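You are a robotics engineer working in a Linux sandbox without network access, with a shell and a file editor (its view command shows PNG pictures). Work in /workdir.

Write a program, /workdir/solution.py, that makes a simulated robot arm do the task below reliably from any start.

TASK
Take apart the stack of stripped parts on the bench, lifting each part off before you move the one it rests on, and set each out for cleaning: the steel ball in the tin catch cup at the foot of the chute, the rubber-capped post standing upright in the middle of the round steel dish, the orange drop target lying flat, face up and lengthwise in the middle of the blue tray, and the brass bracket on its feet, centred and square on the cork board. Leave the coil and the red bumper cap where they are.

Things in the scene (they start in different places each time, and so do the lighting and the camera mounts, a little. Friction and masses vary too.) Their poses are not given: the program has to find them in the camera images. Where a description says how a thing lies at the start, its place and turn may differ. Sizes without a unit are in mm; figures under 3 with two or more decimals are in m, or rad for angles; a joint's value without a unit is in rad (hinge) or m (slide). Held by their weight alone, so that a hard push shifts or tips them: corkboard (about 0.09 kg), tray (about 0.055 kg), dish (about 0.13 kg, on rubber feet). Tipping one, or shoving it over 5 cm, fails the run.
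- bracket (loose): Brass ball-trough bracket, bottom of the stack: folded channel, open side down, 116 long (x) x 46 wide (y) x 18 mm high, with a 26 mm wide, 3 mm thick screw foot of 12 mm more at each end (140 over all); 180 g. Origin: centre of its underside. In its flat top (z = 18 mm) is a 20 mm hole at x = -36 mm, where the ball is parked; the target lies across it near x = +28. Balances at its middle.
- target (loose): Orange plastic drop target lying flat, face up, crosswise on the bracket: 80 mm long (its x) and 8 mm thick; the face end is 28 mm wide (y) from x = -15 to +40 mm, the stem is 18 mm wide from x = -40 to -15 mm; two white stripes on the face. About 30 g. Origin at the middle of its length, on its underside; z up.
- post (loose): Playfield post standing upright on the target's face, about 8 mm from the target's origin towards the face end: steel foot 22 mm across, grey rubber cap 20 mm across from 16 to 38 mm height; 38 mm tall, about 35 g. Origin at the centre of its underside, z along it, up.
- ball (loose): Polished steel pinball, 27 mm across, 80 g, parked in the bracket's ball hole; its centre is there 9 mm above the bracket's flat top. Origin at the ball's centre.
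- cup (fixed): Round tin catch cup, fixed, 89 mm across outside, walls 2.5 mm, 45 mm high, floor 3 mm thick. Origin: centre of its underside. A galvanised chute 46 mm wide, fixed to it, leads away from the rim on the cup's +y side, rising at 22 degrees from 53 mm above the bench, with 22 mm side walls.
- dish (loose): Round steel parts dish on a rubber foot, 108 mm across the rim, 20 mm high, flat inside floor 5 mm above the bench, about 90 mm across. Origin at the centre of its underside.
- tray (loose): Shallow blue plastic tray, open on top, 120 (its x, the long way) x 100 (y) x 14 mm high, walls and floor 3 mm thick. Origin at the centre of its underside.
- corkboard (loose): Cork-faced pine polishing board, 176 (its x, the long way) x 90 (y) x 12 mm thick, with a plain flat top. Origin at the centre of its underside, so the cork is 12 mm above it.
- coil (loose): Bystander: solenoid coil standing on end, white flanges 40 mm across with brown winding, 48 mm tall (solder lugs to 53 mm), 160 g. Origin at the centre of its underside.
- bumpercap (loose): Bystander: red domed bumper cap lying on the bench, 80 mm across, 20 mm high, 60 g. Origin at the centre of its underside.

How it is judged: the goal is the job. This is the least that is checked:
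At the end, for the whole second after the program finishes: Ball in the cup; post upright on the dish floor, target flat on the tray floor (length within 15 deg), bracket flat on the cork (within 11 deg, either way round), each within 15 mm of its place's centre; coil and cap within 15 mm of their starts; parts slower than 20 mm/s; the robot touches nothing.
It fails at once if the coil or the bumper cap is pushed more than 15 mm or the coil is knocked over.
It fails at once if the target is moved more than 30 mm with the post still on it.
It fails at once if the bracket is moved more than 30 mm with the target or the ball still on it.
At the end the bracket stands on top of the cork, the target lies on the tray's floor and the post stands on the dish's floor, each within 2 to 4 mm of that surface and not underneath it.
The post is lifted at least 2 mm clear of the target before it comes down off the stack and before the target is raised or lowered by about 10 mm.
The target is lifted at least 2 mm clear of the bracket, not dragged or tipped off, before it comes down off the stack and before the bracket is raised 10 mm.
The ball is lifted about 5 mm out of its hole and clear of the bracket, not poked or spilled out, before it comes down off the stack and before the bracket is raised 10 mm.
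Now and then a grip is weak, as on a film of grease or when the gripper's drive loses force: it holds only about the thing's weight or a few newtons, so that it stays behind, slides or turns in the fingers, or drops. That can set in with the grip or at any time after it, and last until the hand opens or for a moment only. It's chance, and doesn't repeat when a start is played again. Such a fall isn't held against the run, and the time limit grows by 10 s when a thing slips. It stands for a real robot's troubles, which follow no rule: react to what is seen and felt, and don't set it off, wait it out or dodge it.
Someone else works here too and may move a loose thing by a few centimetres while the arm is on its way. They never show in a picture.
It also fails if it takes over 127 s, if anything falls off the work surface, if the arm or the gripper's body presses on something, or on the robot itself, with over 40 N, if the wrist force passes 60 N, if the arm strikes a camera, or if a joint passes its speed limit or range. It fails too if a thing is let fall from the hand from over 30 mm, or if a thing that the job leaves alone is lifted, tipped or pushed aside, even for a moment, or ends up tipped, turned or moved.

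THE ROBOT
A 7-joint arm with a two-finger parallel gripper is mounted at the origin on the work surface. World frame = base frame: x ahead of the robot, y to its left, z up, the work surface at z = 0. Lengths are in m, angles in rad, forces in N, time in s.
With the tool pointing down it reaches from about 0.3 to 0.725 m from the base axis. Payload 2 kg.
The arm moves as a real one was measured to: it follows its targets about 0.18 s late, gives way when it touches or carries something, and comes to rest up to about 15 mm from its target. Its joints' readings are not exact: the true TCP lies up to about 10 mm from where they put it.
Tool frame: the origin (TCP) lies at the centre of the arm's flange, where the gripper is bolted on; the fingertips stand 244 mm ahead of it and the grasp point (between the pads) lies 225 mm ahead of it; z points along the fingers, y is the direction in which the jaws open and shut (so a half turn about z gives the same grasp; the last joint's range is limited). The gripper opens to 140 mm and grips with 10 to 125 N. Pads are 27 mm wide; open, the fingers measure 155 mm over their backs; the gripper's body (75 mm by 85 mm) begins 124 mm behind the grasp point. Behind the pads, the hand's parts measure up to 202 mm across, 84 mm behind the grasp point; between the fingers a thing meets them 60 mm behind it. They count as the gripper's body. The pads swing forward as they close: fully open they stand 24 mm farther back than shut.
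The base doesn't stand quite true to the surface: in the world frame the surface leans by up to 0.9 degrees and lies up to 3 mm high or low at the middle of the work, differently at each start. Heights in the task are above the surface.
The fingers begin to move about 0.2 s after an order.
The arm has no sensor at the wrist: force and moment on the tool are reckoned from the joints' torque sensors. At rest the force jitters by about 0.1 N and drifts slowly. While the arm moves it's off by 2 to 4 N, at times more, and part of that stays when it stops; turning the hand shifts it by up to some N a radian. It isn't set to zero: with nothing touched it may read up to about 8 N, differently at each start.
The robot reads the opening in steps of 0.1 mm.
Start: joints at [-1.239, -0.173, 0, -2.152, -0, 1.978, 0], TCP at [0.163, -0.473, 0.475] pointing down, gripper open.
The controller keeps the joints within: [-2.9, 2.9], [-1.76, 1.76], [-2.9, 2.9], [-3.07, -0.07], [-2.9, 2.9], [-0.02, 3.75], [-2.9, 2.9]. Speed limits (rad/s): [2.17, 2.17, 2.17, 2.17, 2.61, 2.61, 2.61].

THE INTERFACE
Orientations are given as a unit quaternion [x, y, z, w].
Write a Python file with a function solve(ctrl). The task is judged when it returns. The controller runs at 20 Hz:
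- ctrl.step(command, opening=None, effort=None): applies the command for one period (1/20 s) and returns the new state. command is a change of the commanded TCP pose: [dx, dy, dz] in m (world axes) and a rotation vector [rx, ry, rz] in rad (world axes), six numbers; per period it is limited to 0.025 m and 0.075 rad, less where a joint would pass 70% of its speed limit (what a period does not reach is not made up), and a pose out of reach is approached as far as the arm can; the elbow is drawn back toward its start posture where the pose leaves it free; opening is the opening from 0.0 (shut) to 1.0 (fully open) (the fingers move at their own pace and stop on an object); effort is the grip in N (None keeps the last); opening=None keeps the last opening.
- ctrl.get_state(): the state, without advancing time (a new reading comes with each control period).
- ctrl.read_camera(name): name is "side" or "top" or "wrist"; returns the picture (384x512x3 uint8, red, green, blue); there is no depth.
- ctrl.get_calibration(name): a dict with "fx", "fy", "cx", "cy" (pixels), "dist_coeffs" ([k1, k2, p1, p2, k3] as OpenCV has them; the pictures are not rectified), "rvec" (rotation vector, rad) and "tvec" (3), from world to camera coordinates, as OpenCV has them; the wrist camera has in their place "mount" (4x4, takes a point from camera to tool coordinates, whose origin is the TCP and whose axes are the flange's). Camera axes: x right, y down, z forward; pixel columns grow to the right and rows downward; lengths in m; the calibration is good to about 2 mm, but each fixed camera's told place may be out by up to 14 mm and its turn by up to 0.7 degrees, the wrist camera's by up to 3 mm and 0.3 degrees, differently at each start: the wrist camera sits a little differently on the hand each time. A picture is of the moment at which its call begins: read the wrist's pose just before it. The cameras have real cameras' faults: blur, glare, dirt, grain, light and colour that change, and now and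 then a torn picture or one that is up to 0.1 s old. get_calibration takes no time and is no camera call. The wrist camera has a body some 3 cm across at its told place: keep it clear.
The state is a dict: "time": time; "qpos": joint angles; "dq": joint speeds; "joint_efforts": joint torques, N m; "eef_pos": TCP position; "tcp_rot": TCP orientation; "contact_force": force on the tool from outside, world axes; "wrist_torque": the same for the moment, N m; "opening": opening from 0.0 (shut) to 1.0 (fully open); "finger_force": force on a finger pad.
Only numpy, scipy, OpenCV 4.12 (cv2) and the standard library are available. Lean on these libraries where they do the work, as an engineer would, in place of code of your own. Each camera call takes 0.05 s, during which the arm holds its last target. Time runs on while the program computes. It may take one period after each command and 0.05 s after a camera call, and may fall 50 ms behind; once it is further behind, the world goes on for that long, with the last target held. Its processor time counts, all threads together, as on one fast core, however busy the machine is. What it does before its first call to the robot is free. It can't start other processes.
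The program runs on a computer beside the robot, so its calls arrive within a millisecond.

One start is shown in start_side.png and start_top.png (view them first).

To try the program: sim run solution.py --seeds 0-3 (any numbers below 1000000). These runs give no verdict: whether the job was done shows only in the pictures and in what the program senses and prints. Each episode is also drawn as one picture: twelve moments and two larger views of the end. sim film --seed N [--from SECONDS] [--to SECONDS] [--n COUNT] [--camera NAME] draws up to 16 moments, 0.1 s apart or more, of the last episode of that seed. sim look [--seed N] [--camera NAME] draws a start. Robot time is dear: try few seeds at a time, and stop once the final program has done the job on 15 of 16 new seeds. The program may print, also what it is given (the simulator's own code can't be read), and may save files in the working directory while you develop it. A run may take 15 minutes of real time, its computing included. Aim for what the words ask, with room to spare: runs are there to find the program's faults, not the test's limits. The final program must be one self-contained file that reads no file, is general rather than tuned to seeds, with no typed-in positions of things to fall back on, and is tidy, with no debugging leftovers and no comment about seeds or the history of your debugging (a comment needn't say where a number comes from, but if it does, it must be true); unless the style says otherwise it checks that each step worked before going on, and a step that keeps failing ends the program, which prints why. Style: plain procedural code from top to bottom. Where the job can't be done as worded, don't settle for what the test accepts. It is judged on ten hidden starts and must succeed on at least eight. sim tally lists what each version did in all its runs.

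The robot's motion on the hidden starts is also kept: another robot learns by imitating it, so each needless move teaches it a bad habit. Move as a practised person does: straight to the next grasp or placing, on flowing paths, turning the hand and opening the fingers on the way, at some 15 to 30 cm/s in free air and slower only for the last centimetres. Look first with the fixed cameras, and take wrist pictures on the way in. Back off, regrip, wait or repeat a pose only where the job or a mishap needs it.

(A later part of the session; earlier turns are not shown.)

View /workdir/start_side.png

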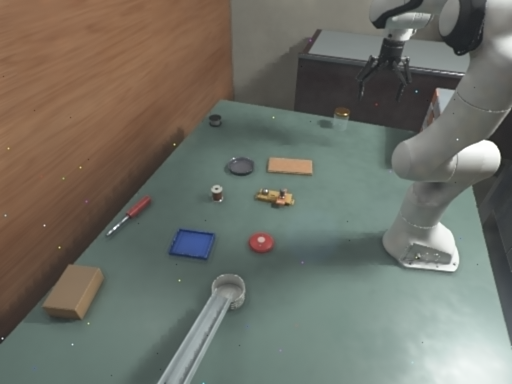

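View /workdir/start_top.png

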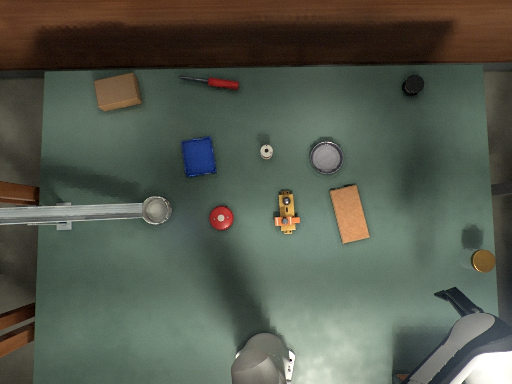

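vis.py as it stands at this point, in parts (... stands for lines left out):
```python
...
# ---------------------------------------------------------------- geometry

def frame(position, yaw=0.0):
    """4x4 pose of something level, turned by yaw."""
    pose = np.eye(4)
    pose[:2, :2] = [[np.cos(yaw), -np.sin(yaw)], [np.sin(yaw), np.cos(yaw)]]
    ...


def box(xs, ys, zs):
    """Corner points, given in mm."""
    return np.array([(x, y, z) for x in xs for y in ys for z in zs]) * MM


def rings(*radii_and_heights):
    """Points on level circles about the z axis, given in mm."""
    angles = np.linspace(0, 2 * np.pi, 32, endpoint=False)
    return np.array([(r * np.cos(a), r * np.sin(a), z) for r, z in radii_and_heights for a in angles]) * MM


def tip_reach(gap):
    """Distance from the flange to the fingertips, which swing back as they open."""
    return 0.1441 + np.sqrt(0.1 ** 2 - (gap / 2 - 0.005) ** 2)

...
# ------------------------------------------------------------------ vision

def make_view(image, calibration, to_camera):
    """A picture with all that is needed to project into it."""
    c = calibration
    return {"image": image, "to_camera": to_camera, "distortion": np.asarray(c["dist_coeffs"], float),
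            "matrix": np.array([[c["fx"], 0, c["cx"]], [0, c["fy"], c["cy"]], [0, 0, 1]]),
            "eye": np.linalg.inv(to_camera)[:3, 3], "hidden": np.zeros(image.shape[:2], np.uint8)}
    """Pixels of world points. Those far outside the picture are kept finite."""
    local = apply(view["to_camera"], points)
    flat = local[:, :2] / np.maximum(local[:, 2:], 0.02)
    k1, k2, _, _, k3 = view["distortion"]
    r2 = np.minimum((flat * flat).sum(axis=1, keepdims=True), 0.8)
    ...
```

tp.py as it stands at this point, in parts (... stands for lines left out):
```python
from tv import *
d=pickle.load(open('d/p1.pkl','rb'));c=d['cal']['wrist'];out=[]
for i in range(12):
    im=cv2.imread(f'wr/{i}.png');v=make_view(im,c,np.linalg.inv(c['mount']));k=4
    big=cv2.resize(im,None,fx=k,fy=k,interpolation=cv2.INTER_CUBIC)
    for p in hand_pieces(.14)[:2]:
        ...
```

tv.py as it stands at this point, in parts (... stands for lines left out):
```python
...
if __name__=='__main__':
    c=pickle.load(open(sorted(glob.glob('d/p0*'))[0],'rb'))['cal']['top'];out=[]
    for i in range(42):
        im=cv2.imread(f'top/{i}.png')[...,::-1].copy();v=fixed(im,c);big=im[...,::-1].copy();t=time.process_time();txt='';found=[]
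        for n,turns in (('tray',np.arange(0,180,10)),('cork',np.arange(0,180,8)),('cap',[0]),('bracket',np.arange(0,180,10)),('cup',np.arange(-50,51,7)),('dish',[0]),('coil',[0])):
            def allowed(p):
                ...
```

```bash
cd /workdir; cat > solution.py <<'E'
"""Take the pinball parts stack apart and set each part out for cleaning.

The top camera finds everything roughly. On the way to each grasp or placing the wrist camera
fits an edge model to the goal, and the hand follows that fit. Parts are set down by touch.
Hand poses are [x, y, z, yaw, tilt] of the point where the shut fingertips meet.
"""
import cv2
import numpy as np
from scipy.spatial.transform import Rotation

cv2.setNumThreads(1)

MM = 0.001
PERIOD = 0.05
TIP = 0.244                     # flange to shut fingertips
FULL_GAP = 0.140
CRUISE, CLIMB, CREEP = 0.27, 0.20, 0.025    # m/s
TURN_RATE = 1.1                 # rad/s
YAW_RANGE = 2.6                 # hand yaw either side of the arm's bearing
TRIES = 4

# Part: (its place, height of that place's floor, width gripped, grip in N, fingertip point in the part's frame).
JOBS = {
    "ball": ("cup", 3 * MM, 27 * MM, 30, (0, 0, -5.5 * MM)),
    "post": ("dish", 5 * MM, 20 * MM, 30, (0, 0, 16 * MM)),
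    "target": ("tray", 3 * MM, 28 * MM, 30, (4 * MM, 0, 1.5 * MM)),
    "bracket": ("cork", 12 * MM, 46 * MM, 45, (0, 0, 5 * MM)),
}

# Modified Denavit-Hartenberg rows (a, d, alpha) of the arm, and the angle by which friction holds each joint back.
LINKS = [(0, 0.333, 0), (0, 0, -np.pi / 2), (0, 0.316, np.pi / 2), (0.0825, 0, np.pi / 2),
         (-0.0825, 0.384, -np.pi / 2), (0, 0, np.pi / 2), (0.088, 0.107, np.pi / 2)]
STICTION = np.array([3, 12, 3, 20, 16, 16, 20]) * 0.001


# ---------------------------------------------------------------- geometry

def frame(position, yaw=0.0):
    """4x4 pose of something level, turned by yaw."""
    pose = np.eye(4)
    pose[:2, :2] = [[np.cos(yaw), -np.sin(yaw)], [np.sin(yaw), np.cos(yaw)]]
    pose[:3, 3] = position
    return pose


def rigid(rotation, position):
    pose = frame(position)
    pose[:3, :3] = rotation.as_matrix()
    return pose


def apply(pose, points):
    return np.asarray(points) @ pose[:3, :3].T + pose[:3, 3]


def heading(pose):
    return np.arctan2(-pose[0, 1], pose[1, 1])


def wrap(angle, period=2 * np.pi):
    return (angle + period / 2) % period - period / 2


def limit(vector, length):
    return vector * min(1.0, length / (np.linalg.norm(vector) + 1e-12))


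def box(xs, ys, zs):
    """Corner points, given in mm."""
    return np.array([(x, y, z) for x in xs for y in ys for z in zs]) * MM


def rings(*radii_and_heights):
    """Points on level circles about the z axis, given in mm."""
    angles = np.linspace(0, 2 * np.pi, 32, endpoint=False)
    return np.array([(r * np.cos(a), r * np.sin(a), z) for r, z in radii_and_heights for a in angles]) * MM


# Each thing is a list of convex pieces, upper ones first: solids, which hide later pieces, and marks.
SOLID, MARK = True, False
SHAPES = {
    "ball": [(rings(*[(13.5 * np.cos(a), 13.5 * np.sin(a)) for a in np.linspace(-1.57, 1.57, 15)]), SOLID)],
    "post": [(rings((8, 38), (10, 35.5), (10, 0)), SOLID)],
    "target": [(box((30, 35), (-12, 12), (8,)), MARK), (box((-13, -8), (-12, 12), (8,)), MARK),
               (box((-15, 40), (-14, 14), (0, 8)), SOLID), (box((-40, -15), (-9, 9), (0, 8)), SOLID)],
    "bracket": [(box((-16, 0), (-2.5, 2.5), (18,)), MARK), (box((-58, 58), (-23, 23), (0, 18)), SOLID),
                (box((-70, 70), (-13, 13), (0, 3)), SOLID)],
    "cup": [(np.vstack([box((-24, 24), (40,), (53, 75)), box((-24, 24), (130,), (89, 111))]), SOLID),
            (rings((44, 45)), MARK), (rings((44.5, 45), (44.5, 0)), SOLID)],
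    "dish": [(rings((45, 5)), MARK), (rings((54, 20)), SOLID)],
    "tray": [(box((-60, 60), (-50, 50), (0, 14)), SOLID)],
    "cork": [(box((-88, 88), (-45, 45), (0, 12)), SOLID)],
    "coil": [(rings((6, 53)), MARK), (rings((20, 48)), SOLID)],
    "cap": [(rings((11, 20)), MARK), (rings((40, 4)), SOLID)],
}
ROUND = ("ball", "post", "dish", "coil", "cap")
# Weights of red, green and blue that set a thing off from the green bench.
WARM, BLUE, RED, GREY = (0.8, -0.2, -0.6), (-0.4, -0.5, 0.9), (1.0, -0.8, -0.2), (1.0, -1.5, 0.5)
TINTS = {"ball": GREY, "post": GREY, "target": RED, "bracket": WARM, "cup": GREY, "dish": GREY,
         "tray": BLUE, "cork": WARM, "coil": GREY, "cap": RED}
# Edges are sought in brightness and in two colour differences, which shadows change less.
CHANNELS = np.array([[0.2, 0.2, 0.2], [1.0, -1.0, 0.0], [0.0, -0.7, 0.7]], np.float32)


def corners_of(name, pose):
    return apply(pose, np.vstack([points for points, _ in SHAPES[name]]))


def solids_of(name, pose):
    return [apply(pose, points) for points, solid in SHAPES[name] if solid]


def tip_reach(gap):
    """Distance from the flange to the fingertips, which swing back as they open."""
    return 0.1441 + np.sqrt(0.1 ** 2 - (gap / 2 - 0.005) ** 2)


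def finger_solids(gap):
    """Convex pieces of the two fingers, in the tool frame."""
    y, z = gap / 2 / MM, tip_reach(gap) / MM
    pad = box((-13.5, 13.5), (y, y + 7.5), (z - 65, z))
    knuckle = box((-13.5, 13.5), (y, y + 19), (z - 75, z - 44))
    links = np.vstack([box((-16, 16), (y, y + 36), (z - 66,)), box((-20, 20), (min(y, 20), 64), (100,))])
    return [piece * (1, side, 1) for piece in (pad, knuckle, links) for side in (1, -1)]


# ------------------------------------------------------------------ vision

def make_view(image, calibration, to_camera):
    """A picture with all that is needed to project into it."""
    c = calibration
    return {"image": image, "to_camera": to_camera, "distortion": np.asarray(c["dist_coeffs"], float),
            "matrix": np.array([[c["fx"], 0, c["cx"]], [0, c["fy"], c["cy"]], [0, 0, 1]]),
            "eye": np.linalg.inv(to_camera)[:3, 3], "hidden": np.zeros(image.shape[:2], np.uint8)}


def project(view, points):
    """Pixels of world points. Those far outside the picture stay outside it, and finite."""
    local = apply(view["to_camera"], points)
    flat = local[:, :2] / np.maximum(local[:, 2:], 0.02)
    k1, k2, _, _, k3 = view["distortion"]
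    r2 = np.minimum((flat * flat).sum(axis=1, keepdims=True), 0.8)
    return flat * (1 + r2 * (k1 + r2 * (k2 + r2 * k3))) * view["matrix"].diagonal()[:2] + view["matrix"][:2, 2]


def cover(view, solids):
    """A copy of the view in which the given convex pieces hide what is behind them."""
    hidden = view["hidden"].copy()
    for solid in solids:
        hull = cv2.convexHull(np.round(project(view, solid)).astype(np.int32))
        cv2.fillConvexPoly(hidden, hull, 1)
        cv2.polylines(hidden, [hull], True, 1, 5)
    return {**view, "hidden": hidden}


def in_sight(view, pixels):
    size = np.array(view["hidden"].shape[::-1])
    cells = np.clip(np.round(pixels).astype(int), 0, size - 1)
    return (view["hidden"][cells[:, 1], cells[:, 0]] == 0) & np.all((pixels > 4) & (pixels < size - 5), axis=1)


def outline(view, shape, pose, spacing):
    """World points on the edges a shape shows to the camera, the edges' directions, and which bound a solid."""
    points, directions, kinds, in_front = [], [], [], []
    for corners, solid in shape:
        corners = apply(pose, corners)
        pixels = project(view, corners).astype(np.float32)
        order = cv2.convexHull(pixels, returnPoints=False)[:, 0]
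        loop = np.append(order, order[0])
        sides = np.diff(corners[loop], axis=0)
        run = np.append(0, np.cumsum(np.linalg.norm(np.diff(pixels[loop], axis=0), axis=1)))
        stations = np.arange(spacing / 2, run[-1], spacing)
        side = np.searchsorted(run, stations) - 1
        along = corners[loop][side] + sides[side] * ((stations - run[side]) / np.diff(run)[side])[:, None]
        seen = np.ones(len(along), bool)
        for hull in in_front:
            seen &= np.array([cv2.pointPolygonTest(hull, p, False) < 0 for p in project(view, along).tolist()], bool)
        points.append(along[seen])
        directions.append(sides[side][seen])
        kinds.append(np.full(seen.sum(), solid))
        if solid:
            in_front.append(pixels[order])
    directions = np.vstack(directions)
    return np.vstack(points), directions / np.linalg.norm(directions, axis=1, keepdims=True), np.concatenate(kinds)


def plan_layers(view, centre, half_size, cell, tint):
    """The picture redrawn from straight above on the level of centre: two layers of edge direction, one of tint."""
    size = (2 * np.ceil(np.ones(2) * half_size / cell) + 1).astype(int)
    x, y = centre[:2] - (size - 1) / 2 * cell
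    to_plane = view["to_camera"][:3] @ np.array([[cell, 0, x], [0, cell, y], [0, 0, centre[2]], [0, 0, 1]])
    maps = cv2.initUndistortRectifyMap(view["matrix"], view["distortion"], np.linalg.inv(to_plane), np.eye(3),
                                       tuple(size), cv2.CV_32FC1)
    pixels_per_cell = view["matrix"][0, 0] * cell / np.linalg.norm(view["eye"] - centre)
    smooth = cv2.GaussianBlur(view["image"], (0, 0), max(0.6, 0.45 * pixels_per_cell))
    colour = cv2.remap(smooth, *maps, cv2.INTER_LINEAR, borderMode=cv2.BORDER_REPLICATE).astype(np.float32)
    visible = cv2.remap(view["hidden"], *maps, cv2.INTER_NEAREST, borderValue=1) == 0
    if not visible.any():
        return (x, y), [np.zeros(visible.shape)] * 3
    channels = cv2.transform(colour, CHANNELS)
    gx, gy = cv2.Sobel(channels, -1, 1, 0, scale=1 / 8), cv2.Sobel(channels, -1, 0, 1, scale=1 / 8)
    xx, xy, yy = (cv2.transform(product, np.ones((1, 3))) for product in (gx * gx, gx * gy, gy * gy))
    weight = visible / (xx + yy + 4 * np.median((xx + yy)[visible]) + 6)
    edges = [cv2.GaussianBlur(layer * weight, (0, 0), 0.8) for layer in (xx - yy, 2 * xy)]
    tinted = colour @ np.float32(tint)
    return (x, y), edges + [np.tanh((tinted - np.median(tinted[visible])) / 30) * visible]


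def search(view, name, guess, reach, turns, cell, allowed=None):
    """Best match of a thing's edges and colour within reach of a guess, at turns in degrees: (pose, score)."""
    eye, corners = view["eye"], corners_of(name, guess)
    centre = np.append(guess[:2, 3], 0.3 * guess[2, 3] + 0.7 * corners[:, 2].max())

    def in_cells(points):
        on_level = eye + (points - eye) * (centre[2] - eye[2]) / (points[:, 2:] - eye[2])
        return (on_level - centre)[:, :2] / cell

    def spectrum(layer):
        padded = np.zeros([cv2.getOptimalDFTSize(n) for n in layers[0].shape], np.float32)
        padded[:layer.shape[0], :layer.shape[1]] = layer
        return cv2.dft(padded)

    half = int(np.linalg.norm(in_cells(corners), axis=1).max() * 1.1) + 4
    origin, layers = plan_layers(view, centre, np.asarray(reach) + half * cell, cell, TINTS[name])
    spectra = [spectrum(layer) for layer in layers]
    rows, columns = np.mgrid[half:layers[0].shape[0] - half, half:layers[0].shape[1] - half]
    places = origin + np.dstack([columns, rows]) * cell
    permitted = allowed(places) if allowed else 1
    spacing = view["matrix"][0, 0] * cell / np.linalg.norm(eye - centre)
    best, best_score = guess, 0.0
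    for turn in np.radians(turns):
        pose = frame(guess[:3, 3], turn) @ frame(-guess[:3, 3]) @ guess
        points, directions, _ = outline(view, SHAPES[name], pose, spacing)
        along = in_cells(points + MM * directions) - in_cells(points)
        angle = 2 * np.arctan2(along[:, 1], along[:, 0])
        u, v = np.clip(np.round(in_cells(points)).astype(int) + half, 0, 2 * half).T
        template = np.zeros((3, 2 * half + 1, 2 * half + 1), np.float32)
        np.add.at(template[0], (v, u), -np.cos(angle) / len(angle))
        np.add.at(template[1], (v, u), -np.sin(angle) / len(angle))
        body = np.zeros(template.shape[1:], np.uint8)
        for solid in solids_of(name, pose):
            cv2.fillConvexPoly(body, cv2.convexHull(np.round(in_cells(solid) + half).astype(np.int32)), 1)
        fringe = cv2.dilate(body, np.ones((7, 7), np.uint8)) - body
        template[2] = 0.4 * (body / body.sum() - fringe / fringe.sum())
        product = sum(cv2.mulSpectrums(a, spectrum(b), 0, conjB=True) for a, b in zip(spectra, template))
        scores = cv2.idft(product, flags=cv2.DFT_SCALE | cv2.DFT_REAL_OUTPUT)[:len(rows), :rows.shape[1]] * permitted
        peak = np.unravel_index(scores.argmax(), scores.shape)
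        if scores[peak] > best_score:
            best, best_score = pose, float(scores[peak])
            best[:2, 3] = places[peak]
    return best, best_score


def find_edges(view, pixels, tangent, span, tint, tinted):
    """Offset and strength of the picture's edge within span pixels across each model edge.

    Where tinted is set, only an edge at which the tint falls off outwards counts.
    """
    normal = tangent[:, ::-1] * (1, -1)
    steps = np.arange(-span - 1, span + 1.1, 0.5)
    profile = 0
    for shift in (-1.2, 0, 1.2):
        where = ((pixels + shift * tangent)[:, None] + steps[:, None] * normal[:, None]).astype(np.float32)
        profile = profile + cv2.remap(view["image"], where, None, cv2.INTER_LINEAR).astype(np.float32) / 3
    fall = profile[:, :-4] - profile[:, 4:]
    slope = np.where(tinted[:, None], fall @ np.float32(tint), np.linalg.norm(fall @ CHANNELS.T, axis=2))
    steps = steps[2:-2]
    peaks = (slope[:, 1:-1] >= slope[:, :-2]) & (slope[:, 1:-1] > np.maximum(slope[:, 2:], 0))
    merit = peaks * slope[:, 1:-1] * np.exp(-0.5 * (steps[1:-1] / (0.7 * span)) ** 2)
    pick = merit.argmax(axis=1) + 1
    before, at, after = (slope[np.arange(len(pixels)), pick + i] for i in (-1, 0, 1))
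    offset = steps[pick] + np.clip(0.25 * (before - after) / np.minimum(before - 2 * at + after, -1e-3), -0.5, 0.5)
    return normal, offset, peaks.any(axis=1) * np.clip((at - 5) / 12, 0, 1)


def refine(view, shape, tint, guess, height_doubt, spacing=4.0):
    """Fit place, height and heading to the picture's edges: (pose, share of the visible edges matched)."""
    pose = guess
    # Unknowns: x, y and z in mm, heading in mrad, and the pixels by which glare widens the outline.
    prior = np.diag(1 / np.array([20, 20, height_doubt / MM, 100, 0.15]) ** 2)
    for span in (6, 4, 2.5):
        points, directions, solid = outline(view, shape, pose, spacing)
        seen = in_sight(view, project(view, points))
        if seen.sum() < 8:
            return guess, 0.0
        points, pixels = points[seen], project(view, points[seen])
        tangent = project(view, points + MM * directions[seen]) - pixels
        tangent /= np.linalg.norm(tangent, axis=1, keepdims=True) + 1e-9
        normal, offset, strength = find_edges(view, pixels, tangent, span, tint, solid[seen] & (tint != GREY))
        moves = (*np.eye(3), np.cross((0, 0, 1), points - pose[:3, 3]))
        jacobian = np.column_stack([np.sum((project(view, points + MM * move) - pixels) * normal, axis=1)
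                                    for move in moves] + [np.ones(len(points))])
        pull = prior[:, 2] * (guess[2, 3] - pose[2, 3]) / MM
        change = np.zeros(5)
        for scale in (span, span / 2, span / 3, span / 3):
            weight = strength / (1 + ((offset - jacobian @ change) / scale) ** 2) ** 2
            change = np.linalg.solve(jacobian.T * weight @ jacobian + prior, jacobian.T * weight @ offset + pull)
        pose = frame(pose[:3, 3] + change[:3] * MM, change[3] * MM) @ frame(-pose[:3, 3]) @ pose
    return pose, float(np.mean(strength * (np.abs(offset - jacobian @ change) < 1.2)))


def share_in_sight(view, name, pose):
    points = outline(view, SHAPES[name], pose, 8.0)[0]
    return in_sight(view, project(view, points)).mean() if len(points) else 0.0


def still_picture(bot, camera):
    """Median of three pictures, which removes a torn one and some grain."""
    a, b, c = (bot["ctrl"].read_camera(camera) for _ in range(3))
    return np.maximum(np.minimum(a, b), np.minimum(np.maximum(a, b), c))


def fixed_view(bot, camera):
    calibration = bot["ctrl"].get_calibration(camera)
    to_camera = rigid(Rotation.from_rotvec(np.array(calibration["rvec"])), calibration["tvec"])
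    return make_view(still_picture(bot, camera), calibration, to_camera)


def wrist_view(bot):
    """A wrist picture in which the fingers and what they hold are masked."""
    state = bot["ctrl"].get_state()
    image = bot["ctrl"].read_camera("wrist")
    tool = tool_pose(state)
    view = make_view(image, bot["lens"], np.linalg.inv(tool @ bot["mount"]))
    solids = [apply(tool, piece) for piece in finger_solids(state["opening"] * FULL_GAP)]
    if bot["held"]:
        solids += solids_of(bot["held"], tool @ bot["grip"])
    return cover(view, solids)


def calibrate_mount(bot):
    """Correct the wrist camera's mount so that the open pads appear where they are."""
    y, z = FULL_GAP / 2 / MM, tip_reach(FULL_GAP) / MM
    edges = (box((-13.5, 13.5), (y,), (z,)), box((13.5,), (y,), (z - 25, z)), box((-13.5,), (y + 1, y + 6), (z,)))
    shape = [(edge * (1, side, 1), MARK) for edge in edges for side in (1, -1)]
    view = make_view(still_picture(bot, "wrist"), bot["lens"], np.linalg.inv(bot["mount"]))
    error, matched = refine(view, shape, GREY, np.eye(4), 3 * MM, 1.5)
    if matched > 0.4 and np.linalg.norm(error[:3, 3]) < 6 * MM:
        bot["mount"] = np.linalg.inv(error) @ bot["mount"]


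def survey(bot):
    """Find the places, the bystanders and the stack in the top camera. Returns whether all were found."""
    view, things = fixed_view(bot, "top"), bot["things"]
    things.clear()

    def free(places):
        radius = np.linalg.norm(places, axis=-1)
        apart = [np.linalg.norm(places - pose[:2, 3], axis=-1) > 0.06 for pose in things.values()]
        return np.all(apart + [radius > 0.27, radius < 0.78], axis=0)

    for name, turns in (("tray", range(0, 180, 12)), ("cork", range(0, 180, 10)), ("cap", [0]),
                        ("bracket", range(0, 180, 12)), ("cup", range(-48, 49, 8)), ("dish", [0]), ("coil", [0])):
        pose, score = search(view, name, frame((0.52, 0, 0)), (0.24, 0.48), turns, 4 * MM, free)
        if score < 0.33:
            return False
        things[name] = refine(view, SHAPES[name], TINTS[name], pose, MM, 2.0)[0]

    # The bracket's ends look alike; the target and the ball tell them apart.
    riders = {"ball": frame((-36 * MM, 0, 27 * MM)), "target": frame((28 * MM, 0, 18 * MM), np.pi / 2)}
    either_way = [things["bracket"] @ frame((0, 0, 0), turn) for turn in (0, np.pi)]
    things["bracket"] = max(either_way, key=lambda pose: sum(
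        search(view, name, pose @ seat, 6 * MM, (0, 180), 2 * MM)[1] for name, seat in riders.items()))
    bot["riders"] = {"post": frame((28 * MM, 0, 26 * MM)), **riders}
    return True


def pose_of(bot, name):
    """Where a thing is believed to be. Parts on the stack are known relative to the bracket."""
    if name in bot["riders"]:
        return bot["things"]["bracket"] @ bot["riders"][name]
    return bot["things"][name]


def spot(view, name, guess, reach, turns, height_doubt):
    """A thing's pose near the guess, or None if the picture does not show it clearly."""
    if share_in_sight(view, name, guess) < 0.4:
        return None
    pose, score = search(view, name, guess, reach, [0] if name in ROUND else turns, 2 * MM if reach > 0.03 else MM)
    pose, matched = refine(view, SHAPES[name], TINTS[name], pose, height_doubt)
    share = share_in_sight(view, name, pose)
    if share < 0.4 or matched < 0.5 or score < 0.4 * share:
        return None
    if name in ROUND:
        pose[:3, :3] = guess[:3, :3]
    return pose


def remember(bot, name, pose):
    """Add a sighting and return the median of the latest ones, which outvotes a stale or torn picture."""
    sightings = bot["sightings"].setdefault(name, [])
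    sightings.append(pose)
    x, y = np.median([seen[:2, 3] for seen in sightings[-3:]], axis=0)
    z = np.median([seen[2, 3] for seen in sightings[-5:]])
    turn = np.median([wrap(heading(seen) - heading(pose)) for seen in sightings[-3:]])
    return frame((x, y, z), turn) @ frame(-pose[:3, 3]) @ pose


def track(bot, name):
    """Take a wrist picture and update a thing's pose from it. Returns whether it was seen."""
    view, things, riders = wrist_view(bot), bot["things"], bot["riders"]
    base = "bracket" if name in riders else name
    guess = things[base]
    on_top = [solid for rider in riders for solid in solids_of(rider, pose_of(bot, rider))]
    reach, turns = (0.08, range(-30, 31, 10)) if bot["misses"] >= 2 else (0.055, (-7, 0, 7))
    small = base in ("ball", "post")
    settled = base == "bracket" and len(bot["sightings"].get(base, [])) > 1 and not bot["misses"]
    pose = spot(cover(view, on_top) if settled else view, base, guess, 0.025 if small else reach, turns,
                0.3 * MM if small else 6 * MM)
    if pose is not None:
        things[base] = remember(bot, base, pose)
    if pose is not None and name in riders:
        part = spot(view, name, pose @ riders[name], 16 * MM, (-8, 0, 8, 172, 180, 188), 0.1 * MM)
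        if part is None:
            return False
        riders[name] = remember(bot, name, np.linalg.inv(pose) @ part)
    bot["misses"] = bot["misses"] + 1 if pose is None and share_in_sight(view, base, guess) >= 0.4 else 0
    return pose is not None


# ------------------------------------------------------------------ motion

def tool_pose(state):
    return rigid(Rotation.from_quat(state["tcp_rot"]), state["eef_pos"])


def tool_for(hand):
    """Flange pose for a hand pose."""
    return rigid(Rotation.from_euler("ZYX", (hand[3], hand[4], np.pi)), hand[:3]) @ frame((0, 0, -TIP))


def hand_now(bot):
    tool = tool_pose(bot["state"])
    yaw, tilt, _ = Rotation.from_matrix(tool[:3, :3]).as_euler("ZYX")
    return np.append(apply(tool, (0, 0, TIP)), (bot["aim"][3] + wrap(yaw - bot["aim"][3]), tilt))


def twist(start, end):
    """Shift of the fingertips and turn, in world axes, from one flange pose to another."""
    turn = Rotation.from_matrix(end[:3, :3] @ start[:3, :3].T).as_rotvec()
    return np.append(apply(end, (0, 0, TIP)) - apply(start, (0, 0, TIP)), turn)


def jacobian_at_tips(joints):
    pose, axes, origins = np.eye(4), [], []
    for (a, d, alpha), angle in zip(LINKS, joints):
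        c, s = np.cos(alpha), np.sin(alpha)
        pose = pose @ np.array([[1, 0, 0, a], [0, c, -s, 0], [0, s, c, 0], [0, 0, 0, 1]]) @ frame((0, 0, d), angle)
        axes.append(pose[:3, 2])
        origins.append(pose[:3, 3])
    return np.vstack([np.cross(axes, apply(pose, (0, 0, TIP)) - np.array(origins)).T, np.transpose(axes)])


def drive(bot, wanted_rate, correct=True):
    """Advance the aim at about the wanted rate for one period, making up for the joints' friction."""
    state = bot["ctrl"].get_state()
    elapsed = np.clip(state["time"] - bot["last_step"], PERIOD, 2 * PERIOD)
    bot["last_step"] = state["time"]
    before = tool_for(bot["aim"])
    bot["expected"] += (bot["aim"] - bot["expected"]) * (1 - np.exp(-elapsed / 0.15))
    change = wanted_rate - bot["rate"]
    bot["rate"] += np.append(limit(change[:3] * 0.6, 0.9 * elapsed), limit(change[3:] * 0.6, 3.5 * elapsed))
    bot["aim"] += bot["rate"] * elapsed
    aim = tool_for(bot["aim"])
    motion = twist(before, aim) / elapsed
    bot["error"] = twist(tool_pose(state), tool_for(bot["expected"]))
    if correct:
        calm = 1 / (1 + (np.linalg.norm(motion[:3]) / 0.1) ** 2 + (np.linalg.norm(motion[3:]) / 0.4) ** 2)
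        bot["trim"] = np.clip(bot["trim"] + 2.5 * calm * elapsed * bot["error"], -0.05, 0.05)
        jacobian = jacobian_at_tips(state["qpos"])
        joint_rates = np.linalg.pinv(jacobian, 0.02) @ (motion + 3 * calm * bot["error"])
        bot["boost"] += 0.6 * (jacobian @ (STICTION * np.tanh(joint_rates / 0.025)) - bot["boost"])
    extra = bot["trim"] + bot["boost"]
    turned = Rotation.from_rotvec(extra[3:]) * Rotation.from_matrix(aim[:3, :3])
    target, command = rigid(turned, bot["aim"][:3] + extra[:3]) @ frame((0, 0, -TIP)), bot["command"]
    shift, turn = limit(target[:3, 3] - command[:3, 3], 0.0249), limit(twist(command, target)[3:], 0.0749)
    bot["command"] = rigid(Rotation.from_rotvec(turn) * Rotation.from_matrix(command[:3, :3]), command[:3, 3] + shift)
    bot["state"] = bot["ctrl"].step(np.append(shift, turn), bot["gap"] / FULL_GAP, bot["effort"])
    bot["forces"] = bot["forces"][-9:] + [bot["state"]["contact_force"][2]]


def halt(bot):
    """Stop pressing on: make the present height the aim."""
    bot["aim"][2] = bot["expected"][2] = hand_now(bot)[2]
    bot["rate"][:] = 0


def gap_now(bot):
    return bot["state"]["opening"] * FULL_GAP


def travel_height(bot, start, goal):
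    """Fingertip height that clears everything near the straight way, with what hangs from the hand."""
    height, way = max(start[2], goal[2]) + 0.05, goal[:2] - start[:2]
    if start[2] > goal[2] + 0.08:
        height = goal[2] + 0.08
    for name in (*bot["things"], *bot["riders"]):
        if name == bot["held"]:
            continue
        corners = corners_of(name, pose_of(bot, name))
        along = np.clip((corners[:, :2] - start[:2]) @ way / (way @ way + 1e-9), 0, 1)
        near = np.linalg.norm(corners[:, :2] - start[:2] - along[:, None] * way, axis=1) < (0.1 if name == "cup" else 0.14)
        if near.any():
            height = max(height, corners[near, 2].max() + 0.035 + (0.015 if bot["held"] else 0))
    return height


def steer(bot, goal, ceiling, may_land, slow_zone):
    """Rate that carries the hand up, across and down on to the goal in one rounded path."""
    offset = goal - bot["aim"]
    distance, angle = np.linalg.norm(offset[:2]), np.linalg.norm(offset[3:])
    astray = distance + 0.05 * angle
    funnel = min(1.0, max(0.0, astray - 4 * MM) / 0.06) ** 0.45 if may_land else 1.0
    rise = offset[2] + (ceiling - goal[2]) * funnel
    clear = np.clip((0.028 - rise) / 0.018, 0, 1)
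    across = limit(4.5 * offset[:2], min(CRUISE, np.sqrt(1.0 * distance)) * clear)
    turning = limit(4.5 * offset[3:], min(TURN_RATE, np.sqrt(4 * angle)) * clear)
    if rise > 0:
        vertical = min(CLIMB, 4.5 * rise)
    else:
        vertical = -min(CLIMB, -7 * rise, CREEP + 3.5 * max(0.0, -offset[2] - slow_zone))
        if distance > 0.06:     # from high up, come down along the straight line
            vertical = max(vertical, 1.3 * CRUISE * rise / distance)
    return np.append(limit(np.append(across, vertical), CRUISE), turning)


def approach(bot, name, goal_of, by_touch, gap=None):
    """Fly to goal_of(), which follows the wrist camera's sightings of the named thing.

    Returns "arrived", "touched", "blocked", "slipped" or "unseen".
    """
    bot["sightings"], bot["misses"] = {}, 0
    start = bot["aim"].copy()
    ceiling = travel_height(bot, start, goal_of())
    last_seen, waited = -np.inf, 0
    for tick in range(300):
        goal, hand = goal_of(), hand_now(bot)
        distance, above = np.linalg.norm(goal[:2] - hand[:2]), hand[2] - goal[2]
        low = distance < 0.015 and above < 0.02
        if gap and hand[2] > min(start[2] + 0.03, ceiling - 0.01):
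            bot["gap"] = gap
        if tick % 2 == 0 and distance < 0.2 and not low and track(bot, name):
            last_seen = bot["state"]["time"]
        known = len(bot["sightings"].get(name, [])) >= 2 and (low or bot["state"]["time"] - last_seen < 0.7)
        waited += distance < 0.02 and not known
        if waited > 25:
            return "unseen"
        sink = np.array([0, 0, 0.015 if by_touch else 0, 0, 0])
        drive(bot, steer(bot, goal - sink, ceiling, known, 0.027 if by_touch else 0.008))

        hand = hand_now(bot)
        push = bot["forces"][-1] - np.median(bot["forces"][:-1])
        if bot["held"] and gap_now(bot) < JOBS[bot["held"]][2] - 6 * MM:
            return "slipped"
        if bot["rate"][2] <= 0 and (push > 12 or low and (push > 4 or bot["error"][2] < -5 * MM)):
            halt(bot)
            return "touched" if hand[2] - goal[2] < (0.012 if by_touch else 0.005) else "blocked"
        if known and hand[2] - goal[2] < (-0.013 if by_touch else 1.2 * MM) and np.linalg.norm(hand[:2] - goal[:2]) < 3 * MM:
            return "arrived"
    return "blocked"


def move_to(bot, goal):
    """Go up and then across to a pose in free air."""
    for _ in range(200):
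        drive(bot, steer(bot, goal, goal[2], False, 0.0))
        if np.linalg.norm((hand_now(bot) - goal) * (1, 1, 1, 0.1, 0.1)) < 8 * MM:
            return


def work_fingers(bot, gap):
    """Open or close the fingers with the hand at rest, until they get there or stop on something."""
    bot["gap"] = gap
    for tick in range(30):
        before = gap_now(bot)
        drive(bot, np.zeros(5), correct=False)
        if abs(gap_now(bot) - gap) < 3 * MM or tick > 4 and abs(gap_now(bot) - before) < 0.3 * MM:
            return


# ----------------------------------------------------------------- the job

def nearest_yaw(bot, position, yaw, period):
    """Of the yaws that give the same grasp, the one within the wrist's range that is nearest the present."""
    bearing = np.arctan2(position[1], position[0])
    options = [option for option in yaw + period * np.arange(-4, 5) if abs(option - bearing) < YAW_RANGE]
    return min(options, key=lambda option: abs(option - bot["aim"][3]) + 0.2 * abs(option - bearing))


def cup_yaw(bot):
    """A yaw near the present one at which the jaws open across the chute and not towards it."""
    cup = bot["things"]["cup"]
    bearing = np.arctan2(cup[1, 3], cup[0, 3])
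    axis = heading(cup) + np.pi / 2
    axis = bot["aim"][3] + wrap(axis - bot["aim"][3], np.pi)
    yaw = np.clip(np.clip(bot["aim"][3], axis - 0.3, axis + 0.3), bearing - YAW_RANGE, bearing + YAW_RANGE)
    return yaw if abs(yaw - axis) < 0.55 else nearest_yaw(bot, cup[:3, 3], axis, np.pi)


def pick(bot, part):
    """Grip a part. Returns None, or what went wrong."""
    _, _, width, bot["effort"], point = JOBS[part]
    if part == "ball":
        yaw = cup_yaw(bot)
    else:   # the post is gripped the way the target will be, which saves a turn later
        yaw = nearest_yaw(bot, pose_of(bot, part)[:3, 3], heading(pose_of(bot, "target" if part == "post" else part)), np.pi)

    def goal():
        pose = pose_of(bot, part)
        turn = 0 if part in ROUND else wrap(heading(pose) - yaw, np.pi)
        return np.append(apply(pose, point), (yaw + turn, 0))

    result = approach(bot, part, goal, False, width + 22 * MM)
    if result not in ("arrived", "touched"):
        return result
    work_fingers(bot, 0.0)
    if abs(gap_now(bot) - width) > 4 * MM:
        return "missed"
    bot["held"], bot["grip"] = part, np.linalg.inv(tool_pose(bot["state"])) @ pose_of(bot, part)
    bot["grip"][1, 3] = 0
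    bot["things"][part] = pose_of(bot, part)
    bot["riders"].pop(part, None)
    return None


def place(bot, part):
    """Carry the held part to its place and set it down by touch. Returns None, or what went wrong."""
    name, floor, width = JOBS[part][:3]
    things = bot["things"]
    if name not in bot["seen_close"]:
        things[name][2, 3] = bot["bench"]
    yaw = cup_yaw(bot) if part == "ball" else bot["aim"][3]
    if part not in ROUND:
        yaw = nearest_yaw(bot, things[name][:3, 3], heading(things[name]), np.pi)
    bearing = np.arctan2(things[name][1, 3], things[name][0, 3])
    yaw = np.clip(yaw, bearing - YAW_RANGE, bearing + YAW_RANGE)

    def goal():
        hand = np.array([0, 0, 0, yaw + (0 if part in ROUND else wrap(heading(things[name]) - yaw, np.pi)), 0])
        held = tool_for(hand) @ bot["grip"]
        hand[:3] = apply(things[name], (0, 0, floor)) - (*held[:2, 3], corners_of(part, held)[:, 2].min())
        return hand

    result = approach(bot, name, goal, True)
    if result != "touched":
        return result
    things[part] = tool_pose(bot["state"]) @ bot["grip"]
    work_fingers(bot, width + (12 if part == "ball" else 20) * MM)
    bot["held"] = None
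    return None


def solve(ctrl):
    state, lens = ctrl.get_state(), ctrl.get_calibration("wrist")
    bot = {"ctrl": ctrl, "state": state, "lens": lens, "mount": np.array(lens["mount"]), "command": tool_pose(state),
           "aim": np.zeros(5), "rate": np.zeros(5), "trim": np.zeros(6), "boost": np.zeros(6), "error": np.zeros(6),
           "last_step": np.inf, "forces": [state["contact_force"][2]], "gap": FULL_GAP, "effort": 30,
           "things": {}, "riders": {}, "held": None, "seen_close": set()}
    bot["aim"], bot["expected"] = hand_now(bot), hand_now(bot)
    calibrate_mount(bot)
    if not any(survey(bot) for _ in range(TRIES)):
        print("Stopped: the top camera does not show all the things.")
        return
    for part in JOBS:
        trouble = pick(bot, part)
        bot["bench"] = bot["things"]["bracket"][2, 3]
        trouble = trouble or place(bot, part)
        if trouble:
            print(part, trouble)
            break
    move_to(bot, bot["aim"] + (0, 0, 0.08, 0, 0))
E
cat > dev.py <<'E'
import sys,os,time,pickle,json,traceback,copy
sys.path.insert(0,'/workdir')
import numpy as np
S={'__name__':'sol'}
exec(compile(open('/workdir/solution.py').read(),'solution.py','exec'),S)
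CFG=json.load(open('/workdir/cfg.json')) if os.path.exists('/workdir/cfg.json') else {}
def solve(ctrl):
    steps=[];pics=[];spots=[];B={};drop={'t':None,'done':False}
    class C:
        def get_state(s): return ctrl.get_state()
        def get_calibration(s,n): return ctrl.get_calibration(n)
        def read_camera(s,n):
            st=ctrl.get_state();im=ctrl.read_camera(n);pics.append((n,st,im));return im
        def step(s,c,o=None,e=None):
            b=B['bot'];t=b['state']['time']
            if CFG.get('drop') and not drop['done']:
                if drop['t'] is None and b['held']==CFG['drop']: drop['t']=t+CFG['after']
                if drop['t'] is not None and t>drop['t']:
                    o=(S['JOBS'][CFG['drop']][2]+.004)/.14
                    if t>drop['t']+.25: drop['done']=True;print('   injected drop at %.2f'%t,np.round(S['hand_now'](b),3))
            r=ctrl.step(c,o,e);steps.append((r,b['aim'].copy(),b['expected'].copy(),b['trim'].copy(),b['boost'].copy(),o,b['held'],np.array(c)));return r
    def wrap(n,after):
        f=S[n]
        def g(*a,**k):
            if a and isinstance(a[0],dict) and 'ctrl' in a[0]: B['bot']=a[0]
            t=time.process_time();r=f(*a,**k);after(a,r,time.process_time()-t);return r
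        S[n]=g;return f
    r1=lambda x:np.round(np.array(x)*1e3,1)
    last={}
    def ap(a,r,dt):
        b=a[0];h=S['hand_now'](b);g=a[2]();e=h-g
        print('%6.2f %-8s %-8s err mm %s yaw %.1f tilt %.1f n=%d goal %s'%(b['state']['time'],a[1],r,r1(e[:3]),np.degrees(e[3]),np.degrees(e[4]),len(b['sightings'].get(a[1],[])),np.round(g,3)))
    def wf(a,r,dt):
        b=a[0]
        if a[1]==0: print('%6.2f    grip %.1f mm %.1f N'%(b['state']['time'],b['state']['opening']*140,b['state']['finger_force']))
    def sp(a,r,dt): spots.append(dict(pic=len(pics)-1,name=a[1],guess=a[2].copy(),pose=None if r is None else r.copy(),to_camera=a[0]['to_camera'],hidden=np.packbits(a[0]['hidden']),dt=dt,**last));last.clear()
    def se(a,r,dt): last.update(score=r[1])
    def rf(a,r,dt): last.update(matched=r[1],fit=r[0].copy())
    def cm(a,r,dt): print('mount',r1(last['fit'][:3,3]),round(last['matched'],2))
    old={n:wrap(n,f) for n,f in dict(approach=ap,work_fingers=wf,spot=sp,search=se,refine=rf,calibrate_mount=cm).items()}
    try: S['solve'](C())
    except Exception: traceback.print_exc(file=sys.stdout)
    S.update(old)
    end={n:ctrl.read_camera(n) for n in('top','side','wrist')}
    weak=[(round(s[0]['time'],2),s[6],round(s[0]['finger_force'],1)) for s in steps if s[6] and s[5]==0 and s[0]['finger_force']<15]
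    if weak: print('WEAK',weak[:6],len(weak))
    name='/workdir/d/r%d.pkl'%(len(os.listdir('/workdir/d')));print(name,'t=%.1f'%ctrl.get_state()['time'])
    pickle.dump(dict(steps=steps,pics=pics,spots=spots,end=end,cal={n:ctrl.get_calibration(n) for n in('top','side','wrist')},things=B['bot']['things'],mount=B['bot']['mount']),open(name,'wb'))
E
cat > off.py <<'E'
# offline checks: pad calibration, survey, servo against the identified arm model
import solution as S,pickle,glob,cv2,numpy as np,time,sys
from arm import *
np.set_printoptions(precision=1,suppress=True,linewidth=200)
cal=pickle.load(open(sorted(glob.glob('d/p0*'))[0],'rb'))['cal']
class C:
    def read_camera(s,n): return s.im
    def get_calibration(s,n): return cal[n]
c=C();E=[]
for i in range(12):
    c.im=cv2.imread(f'wr/{i}.png')[...,::-1].copy();b=dict(ctrl=c,lens=cal['wrist'],mount=cal['wrist']['mount']);S.calibrate_mount(b)
    e=cal['wrist']['mount']@np.linalg.inv(b['mount']);E.append([*e[:3,3]*1e3,np.degrees(S.heading(e))])
print(np.array(E).T,np.mean(E,0));out=[]
for i in range(42):
    c.im=cv2.imread(f'top/{i}.png')[...,::-1].copy();b=dict(ctrl=c,things={},riders={});t=time.process_time();ok=S.survey(b);t=time.process_time()-t
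    v=S.fixed_view(b,'top');big=c.im[...,::-1].copy()
    if not ok: print(i,'FAIL',b['things'].keys())
    for n in (*b['things'],'ball')[:8 if ok else len(b['things'])]:
        for u in S.project(v,S.outline(v,S.SHAPES[n],S.pose_of(b,n),2)[0]): cv2.circle(big,tuple(np.round(u).astype(int)),int(n=='ball'),(255,0,255) if n!='ball' else (255,255,0),-1)
    out.append(big[100:290,110:420])
print(t);cv2.imwrite('m.png',np.vstack([np.hstack(out[i*6:i*6+6]) for i in range(7)]))
E
OMP_NUM_THREADS=1 python3 off.py
cat > off2.py <<'E'
import solution as S,numpy as np,cv2
from arm import *
np.set_printoptions(precision=1,suppress=True,linewidth=200)
class Arm:
    def __init__(s,k):
        s.q=Q0.copy();s.qd=Q0.copy();s.prev=Q0.copy();s.v=np.zeros(7);s.t=0;s.T=fk(Q0)[0];s.log=[];s.d=k*np.array([4,14,4,24,21,20,25])*1e-3
    def adv(s):
        for i in range(25):
            qd=s.prev+(s.qd-s.prev)*(i+1)/25;u=qd-s.q-np.array([0,4,0,4,0,0,0])*1e-3-np.array([.14,.17,.13,.17,.15,.14,.16])*s.v;m=np.array([.009,.009,.004,.008,.004,.005,.005])
            v=s.v+.002*u/m;s.v=np.sign(v)*np.maximum(np.abs(v)-.002*s.d/m,0);s.q=s.q+.002*s.v
        s.prev=s.qd;s.t+=.05;s.log.append(S.apply(fk(s.q)[0],(0,0,.244)))
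    def get_state(s):
        T=fk(s.q)[0];return dict(time=s.t,qpos=s.q,eef_pos=T[:3,3],tcp_rot=Rot.from_matrix(T[:3,:3]).as_quat(),opening=.3,contact_force=np.zeros(3))
    def step(s,c,o,e):
        s.T=S.rigid(Rot.from_rotvec(c[3:])*Rot.from_matrix(s.T[:3,:3]),s.T[:3,3]+c[:3]);s.qd=ik(s.qd,s.T[:3,3],s.T[:3,:3],.034);s.adv();return s.get_state()
def track(b,n): b['ctrl'].adv();b['sightings'].setdefault(n,[]).append(0);return True
S.track=track
for k in (.7,1,1.4):
    a=Arm(k);st=a.get_state()
    bot={"ctrl":a,"state":st,"command":S.tool_pose(st),"aim":np.zeros(5),"rate":np.zeros(5),"trim":np.zeros(6),"boost":np.zeros(6),"last_step":np.inf,"forces":[0],"gap":.1,"effort":30,"things":{},"riders":{},"held":None}
    bot['aim'],bot['expected']=S.hand_now(bot),S.hand_now(bot)
    for g in ([.57,0,.02,-1.3,0],[.49,.32,.01,-1.3,0],[.57,-.04,.04,0,0],[.65,.26,.02,0,0],[.57,-.04,.02,0,0],[.41,.19,.0,-.3,0],[.57,0,0,-1.57,0],[.66,-.16,.01,0,0]):
        g=np.array(g,float);t=a.t;n=len(a.log);r=S.approach(bot,'x',lambda:g,False);e=S.hand_now(bot)-g
        for i in range(6):S.drive(bot,np.zeros(5),False)
        L=np.array(a.log[n:]);up=np.argmax(L[:,2]>L[0,2]+.02);dn=len(L)-np.argmax(L[::-1,2]>g[2]+.02)
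        print(k,r,'%.2f'%(a.t-t),e[:3]*1e3,np.degrees(e[3:]),(S.hand_now(bot)-g)[:3]*1e3,'drift up %.1f dn %.1f'%(1e3*np.linalg.norm(L[up,:2]-L[0,:2]),1e3*np.linalg.norm(L[dn,:2]-g[:2])))
    if k==1: print((np.linalg.norm(np.diff(a.log,axis=0),axis=1)*2000).astype(int)[:330])
E
OMP_NUM_THREADS=1 python3 off2.py
```

View /workdir/m.png

```text
[[ 1.6  1.1  2.1 -0.3 -1.9 -2.3  0.2  0.2  0.6 -0.2  1.4  2. ]
 [-1.   1.5 -1.  -0.3 -0.4 -1.3 -1.3  0.4  0.2 -1.7  1.4 -1.8]
 [-1.4 -0.5  0.4 -1.8  0.7  1.2 -3.1 -1.1 -0.5 -0.8  1.4 -0.6]
 [-0.4 -0.2  0.  -0.4 -1.  -0.   0.  -0.4  0.  -0.1 -0.2  0.1]] [ 0.4 -0.4 -0.5 -0.2]
0.5950471190000002
0.7 arrived 3.90 [ 0.1 -0.8  1. ] [-0.1 -0.1] [-0.3 -0.2 -0.8] drift up 0.0 dn 5.0
0.7 arrived 3.15 [ 1.2 -0.4  1.2] [-0.1 -0.1] [ 0.6 -0.3 -0.3] drift up 2.5 dn 2.6
0.7 arrived 4.40 [ 0.7 -0.4  1.2] [ 0.2 -0.1] [ 0.6 -0.4  1. ] drift up 3.5 dn 3.6
0.7 arrived 4.15 [ 0.9 -0.5  1.2] [-0.  -0.1] [ 0.7 -0.3  0.9] drift up 7.2 dn 7.7
0.7 arrived 3.40 [-0.1  0.3  1.2] [0.3 0. ] [-0.2  0.6  0.8] drift up 7.2 dn 2.6
0.7 arrived 2.55 [-1.1 -0.8  0.9] [-0.2  0.3] [-1.6 -0.   0.8] drift up 6.0 dn 2.7
0.7 arrived 3.05 [-0.7  0.7  1.1] [-0.3  0.1] [-1.   0.5  0.5] drift up 5.1 dn 4.1
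0.7 arrived 4.35 [ 0.6 -0.5  1.2] [ 0.2 -0. ] [ 0.5 -0.4  1. ] drift up 2.0 dn 5.3
1 arrived 3.65 [-1.7 -1.   1. ] [-0.3  0. ] [-2.9 -2.6 -1.3] drift up 0.0 dn 8.1
1 arrived 3.40 [ 2.2 -0.2  1.1] [-0.2 -0.2] [ 1.5  0.1 -0.1] drift up 6.3 dn 2.1
1 arrived 3.70 [-0.2  0.2  1.2] [0.2 0. ] [-0.2  0.1  1. ] drift up 3.5 dn 5.9
1 blocked 2.65 [ 7.3  1.5 10.2] [-0.1 -0.7] [6.8 1.4 9.7] drift up 3.0 dn 5.7
1 arrived 3.90 [0.7 0.  1.2] [-0.  -0.1] [0.6 0.2 1. ] drift up 8.6 dn 3.9
1 arrived 2.50 [-1.8 -0.1  1.1] [-0.2  0.3] [-3.  -0.3 -0.5] drift up 8.2 dn 5.7
1 arrived 2.45 [-2.9  0.4  0.4] [-0.1 -0.2] [-1.6  0.6  1.1] drift up 8.9 dn 10.5
1 blocked 2.45 [ 8.  -0.1 15.7] [-3.9 -0.8] [ 4.8 -1.7 12. ] drift up 2.4 dn 8.9
[ 0  3  6  9 14 18 21 23 25 26 27 27 27 27 27 27 27 27 27 27 27 27 26 26 26 26 26 26 26 26 26 26 27 27 27 26 25 24 21 24 25 23 25 26 24 26 27 25 25 26 23 21 20 19 20 17 14 12 10  7  5  4  3  2  1  0
  0  0  1  1  1  1  0  1  3  6  9 10 10 11 13 16 18 20 20 21 23 25 26 27 27 27 27 27 26 23 26 27 25 27 27 25 26 26 22 22 20 17 17 15 13 11 10  8  7  6  4  3  2  0  0  0  0  0  0  0  0  0  0  0  0  0
  0  0  0  0  0  0  0  0  0  1  3  5  7 10 12 14 15 14 14 14 16 17 19 21 23 25 27 28 28 28 28 27 27 27 27 27 25 22 25 26 23 26 27 24 27 26 22 21 19 16 15 13 10  9  8  6  5  4  3  2  1  0  0  0  0  0
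  0  0  0  0  0  0  0  0  0  0  0  0  0  0  0  0  0  0  0  2  6  8 10 11 12 13 15 18 22 24 26 27 27 27 27 27 25 23 25 26 24 26 27 25 26 26 24 25 22 18 18 19 19 17 13 10  7  5  4  4  3  2  0  0  0  0
  0  0  0  0  0  2  5  7  9 11 13 14 15 16 19 22 24 25 26 27 27 27 27 26 23 26 26 24 27 28 25 27 27 23 23 21 16 13 12 10 10 10  9  8  6  5  5  4  3  2  0  0  0  0  0  0  0  0  0  0  0  0  0  0  0  0]
1.4 arrived 3.65 [-1.8 -0.6  1. ] [-0.4  0.1] [-3.1 -2.1 -1.2] drift up 0.0 dn 10.7
1.4 arrived 2.90 [-0.5 -2.2  1.1] [-0.1 -0.3] [ 0.1 -4.  -0.3] drift up 8.7 dn 6.5
1.4 arrived 7.90 [ 1.7 -0.1  1.1] [ 0.  -0.2] [ 1.3 -0.1  0.8] drift up 5.1 dn 6.5
1.4 arrived 3.15 [-1.   0.   1.2] [0.1 0.1] [-0.6 -0.9  0.6] drift up 34.5 dn 16.3
1.4 blocked 2.50 [ 6.5 -0.7 11.1] [-0.2 -0.9] [ 5.2 -1.8  8.8] drift up 6.7 dn 8.6
1.4 arrived 3.75 [0.7 0.7 1.2] [ 0. -0.] [0.6 0.5 0.9] drift up 7.8 dn 6.3
1.4 arrived 3.00 [-2.9 -0.2 -0.3] [-0.2 -0. ] [-2.6  0.7 -0.3] drift up 13.6 dn 19.3
1.4 blocked 2.55 [12.4 -1.8 16.1] [-1.2 -1.2] [ 9.  -2.3 12.6] drift up 7.5 dn 13.4
```

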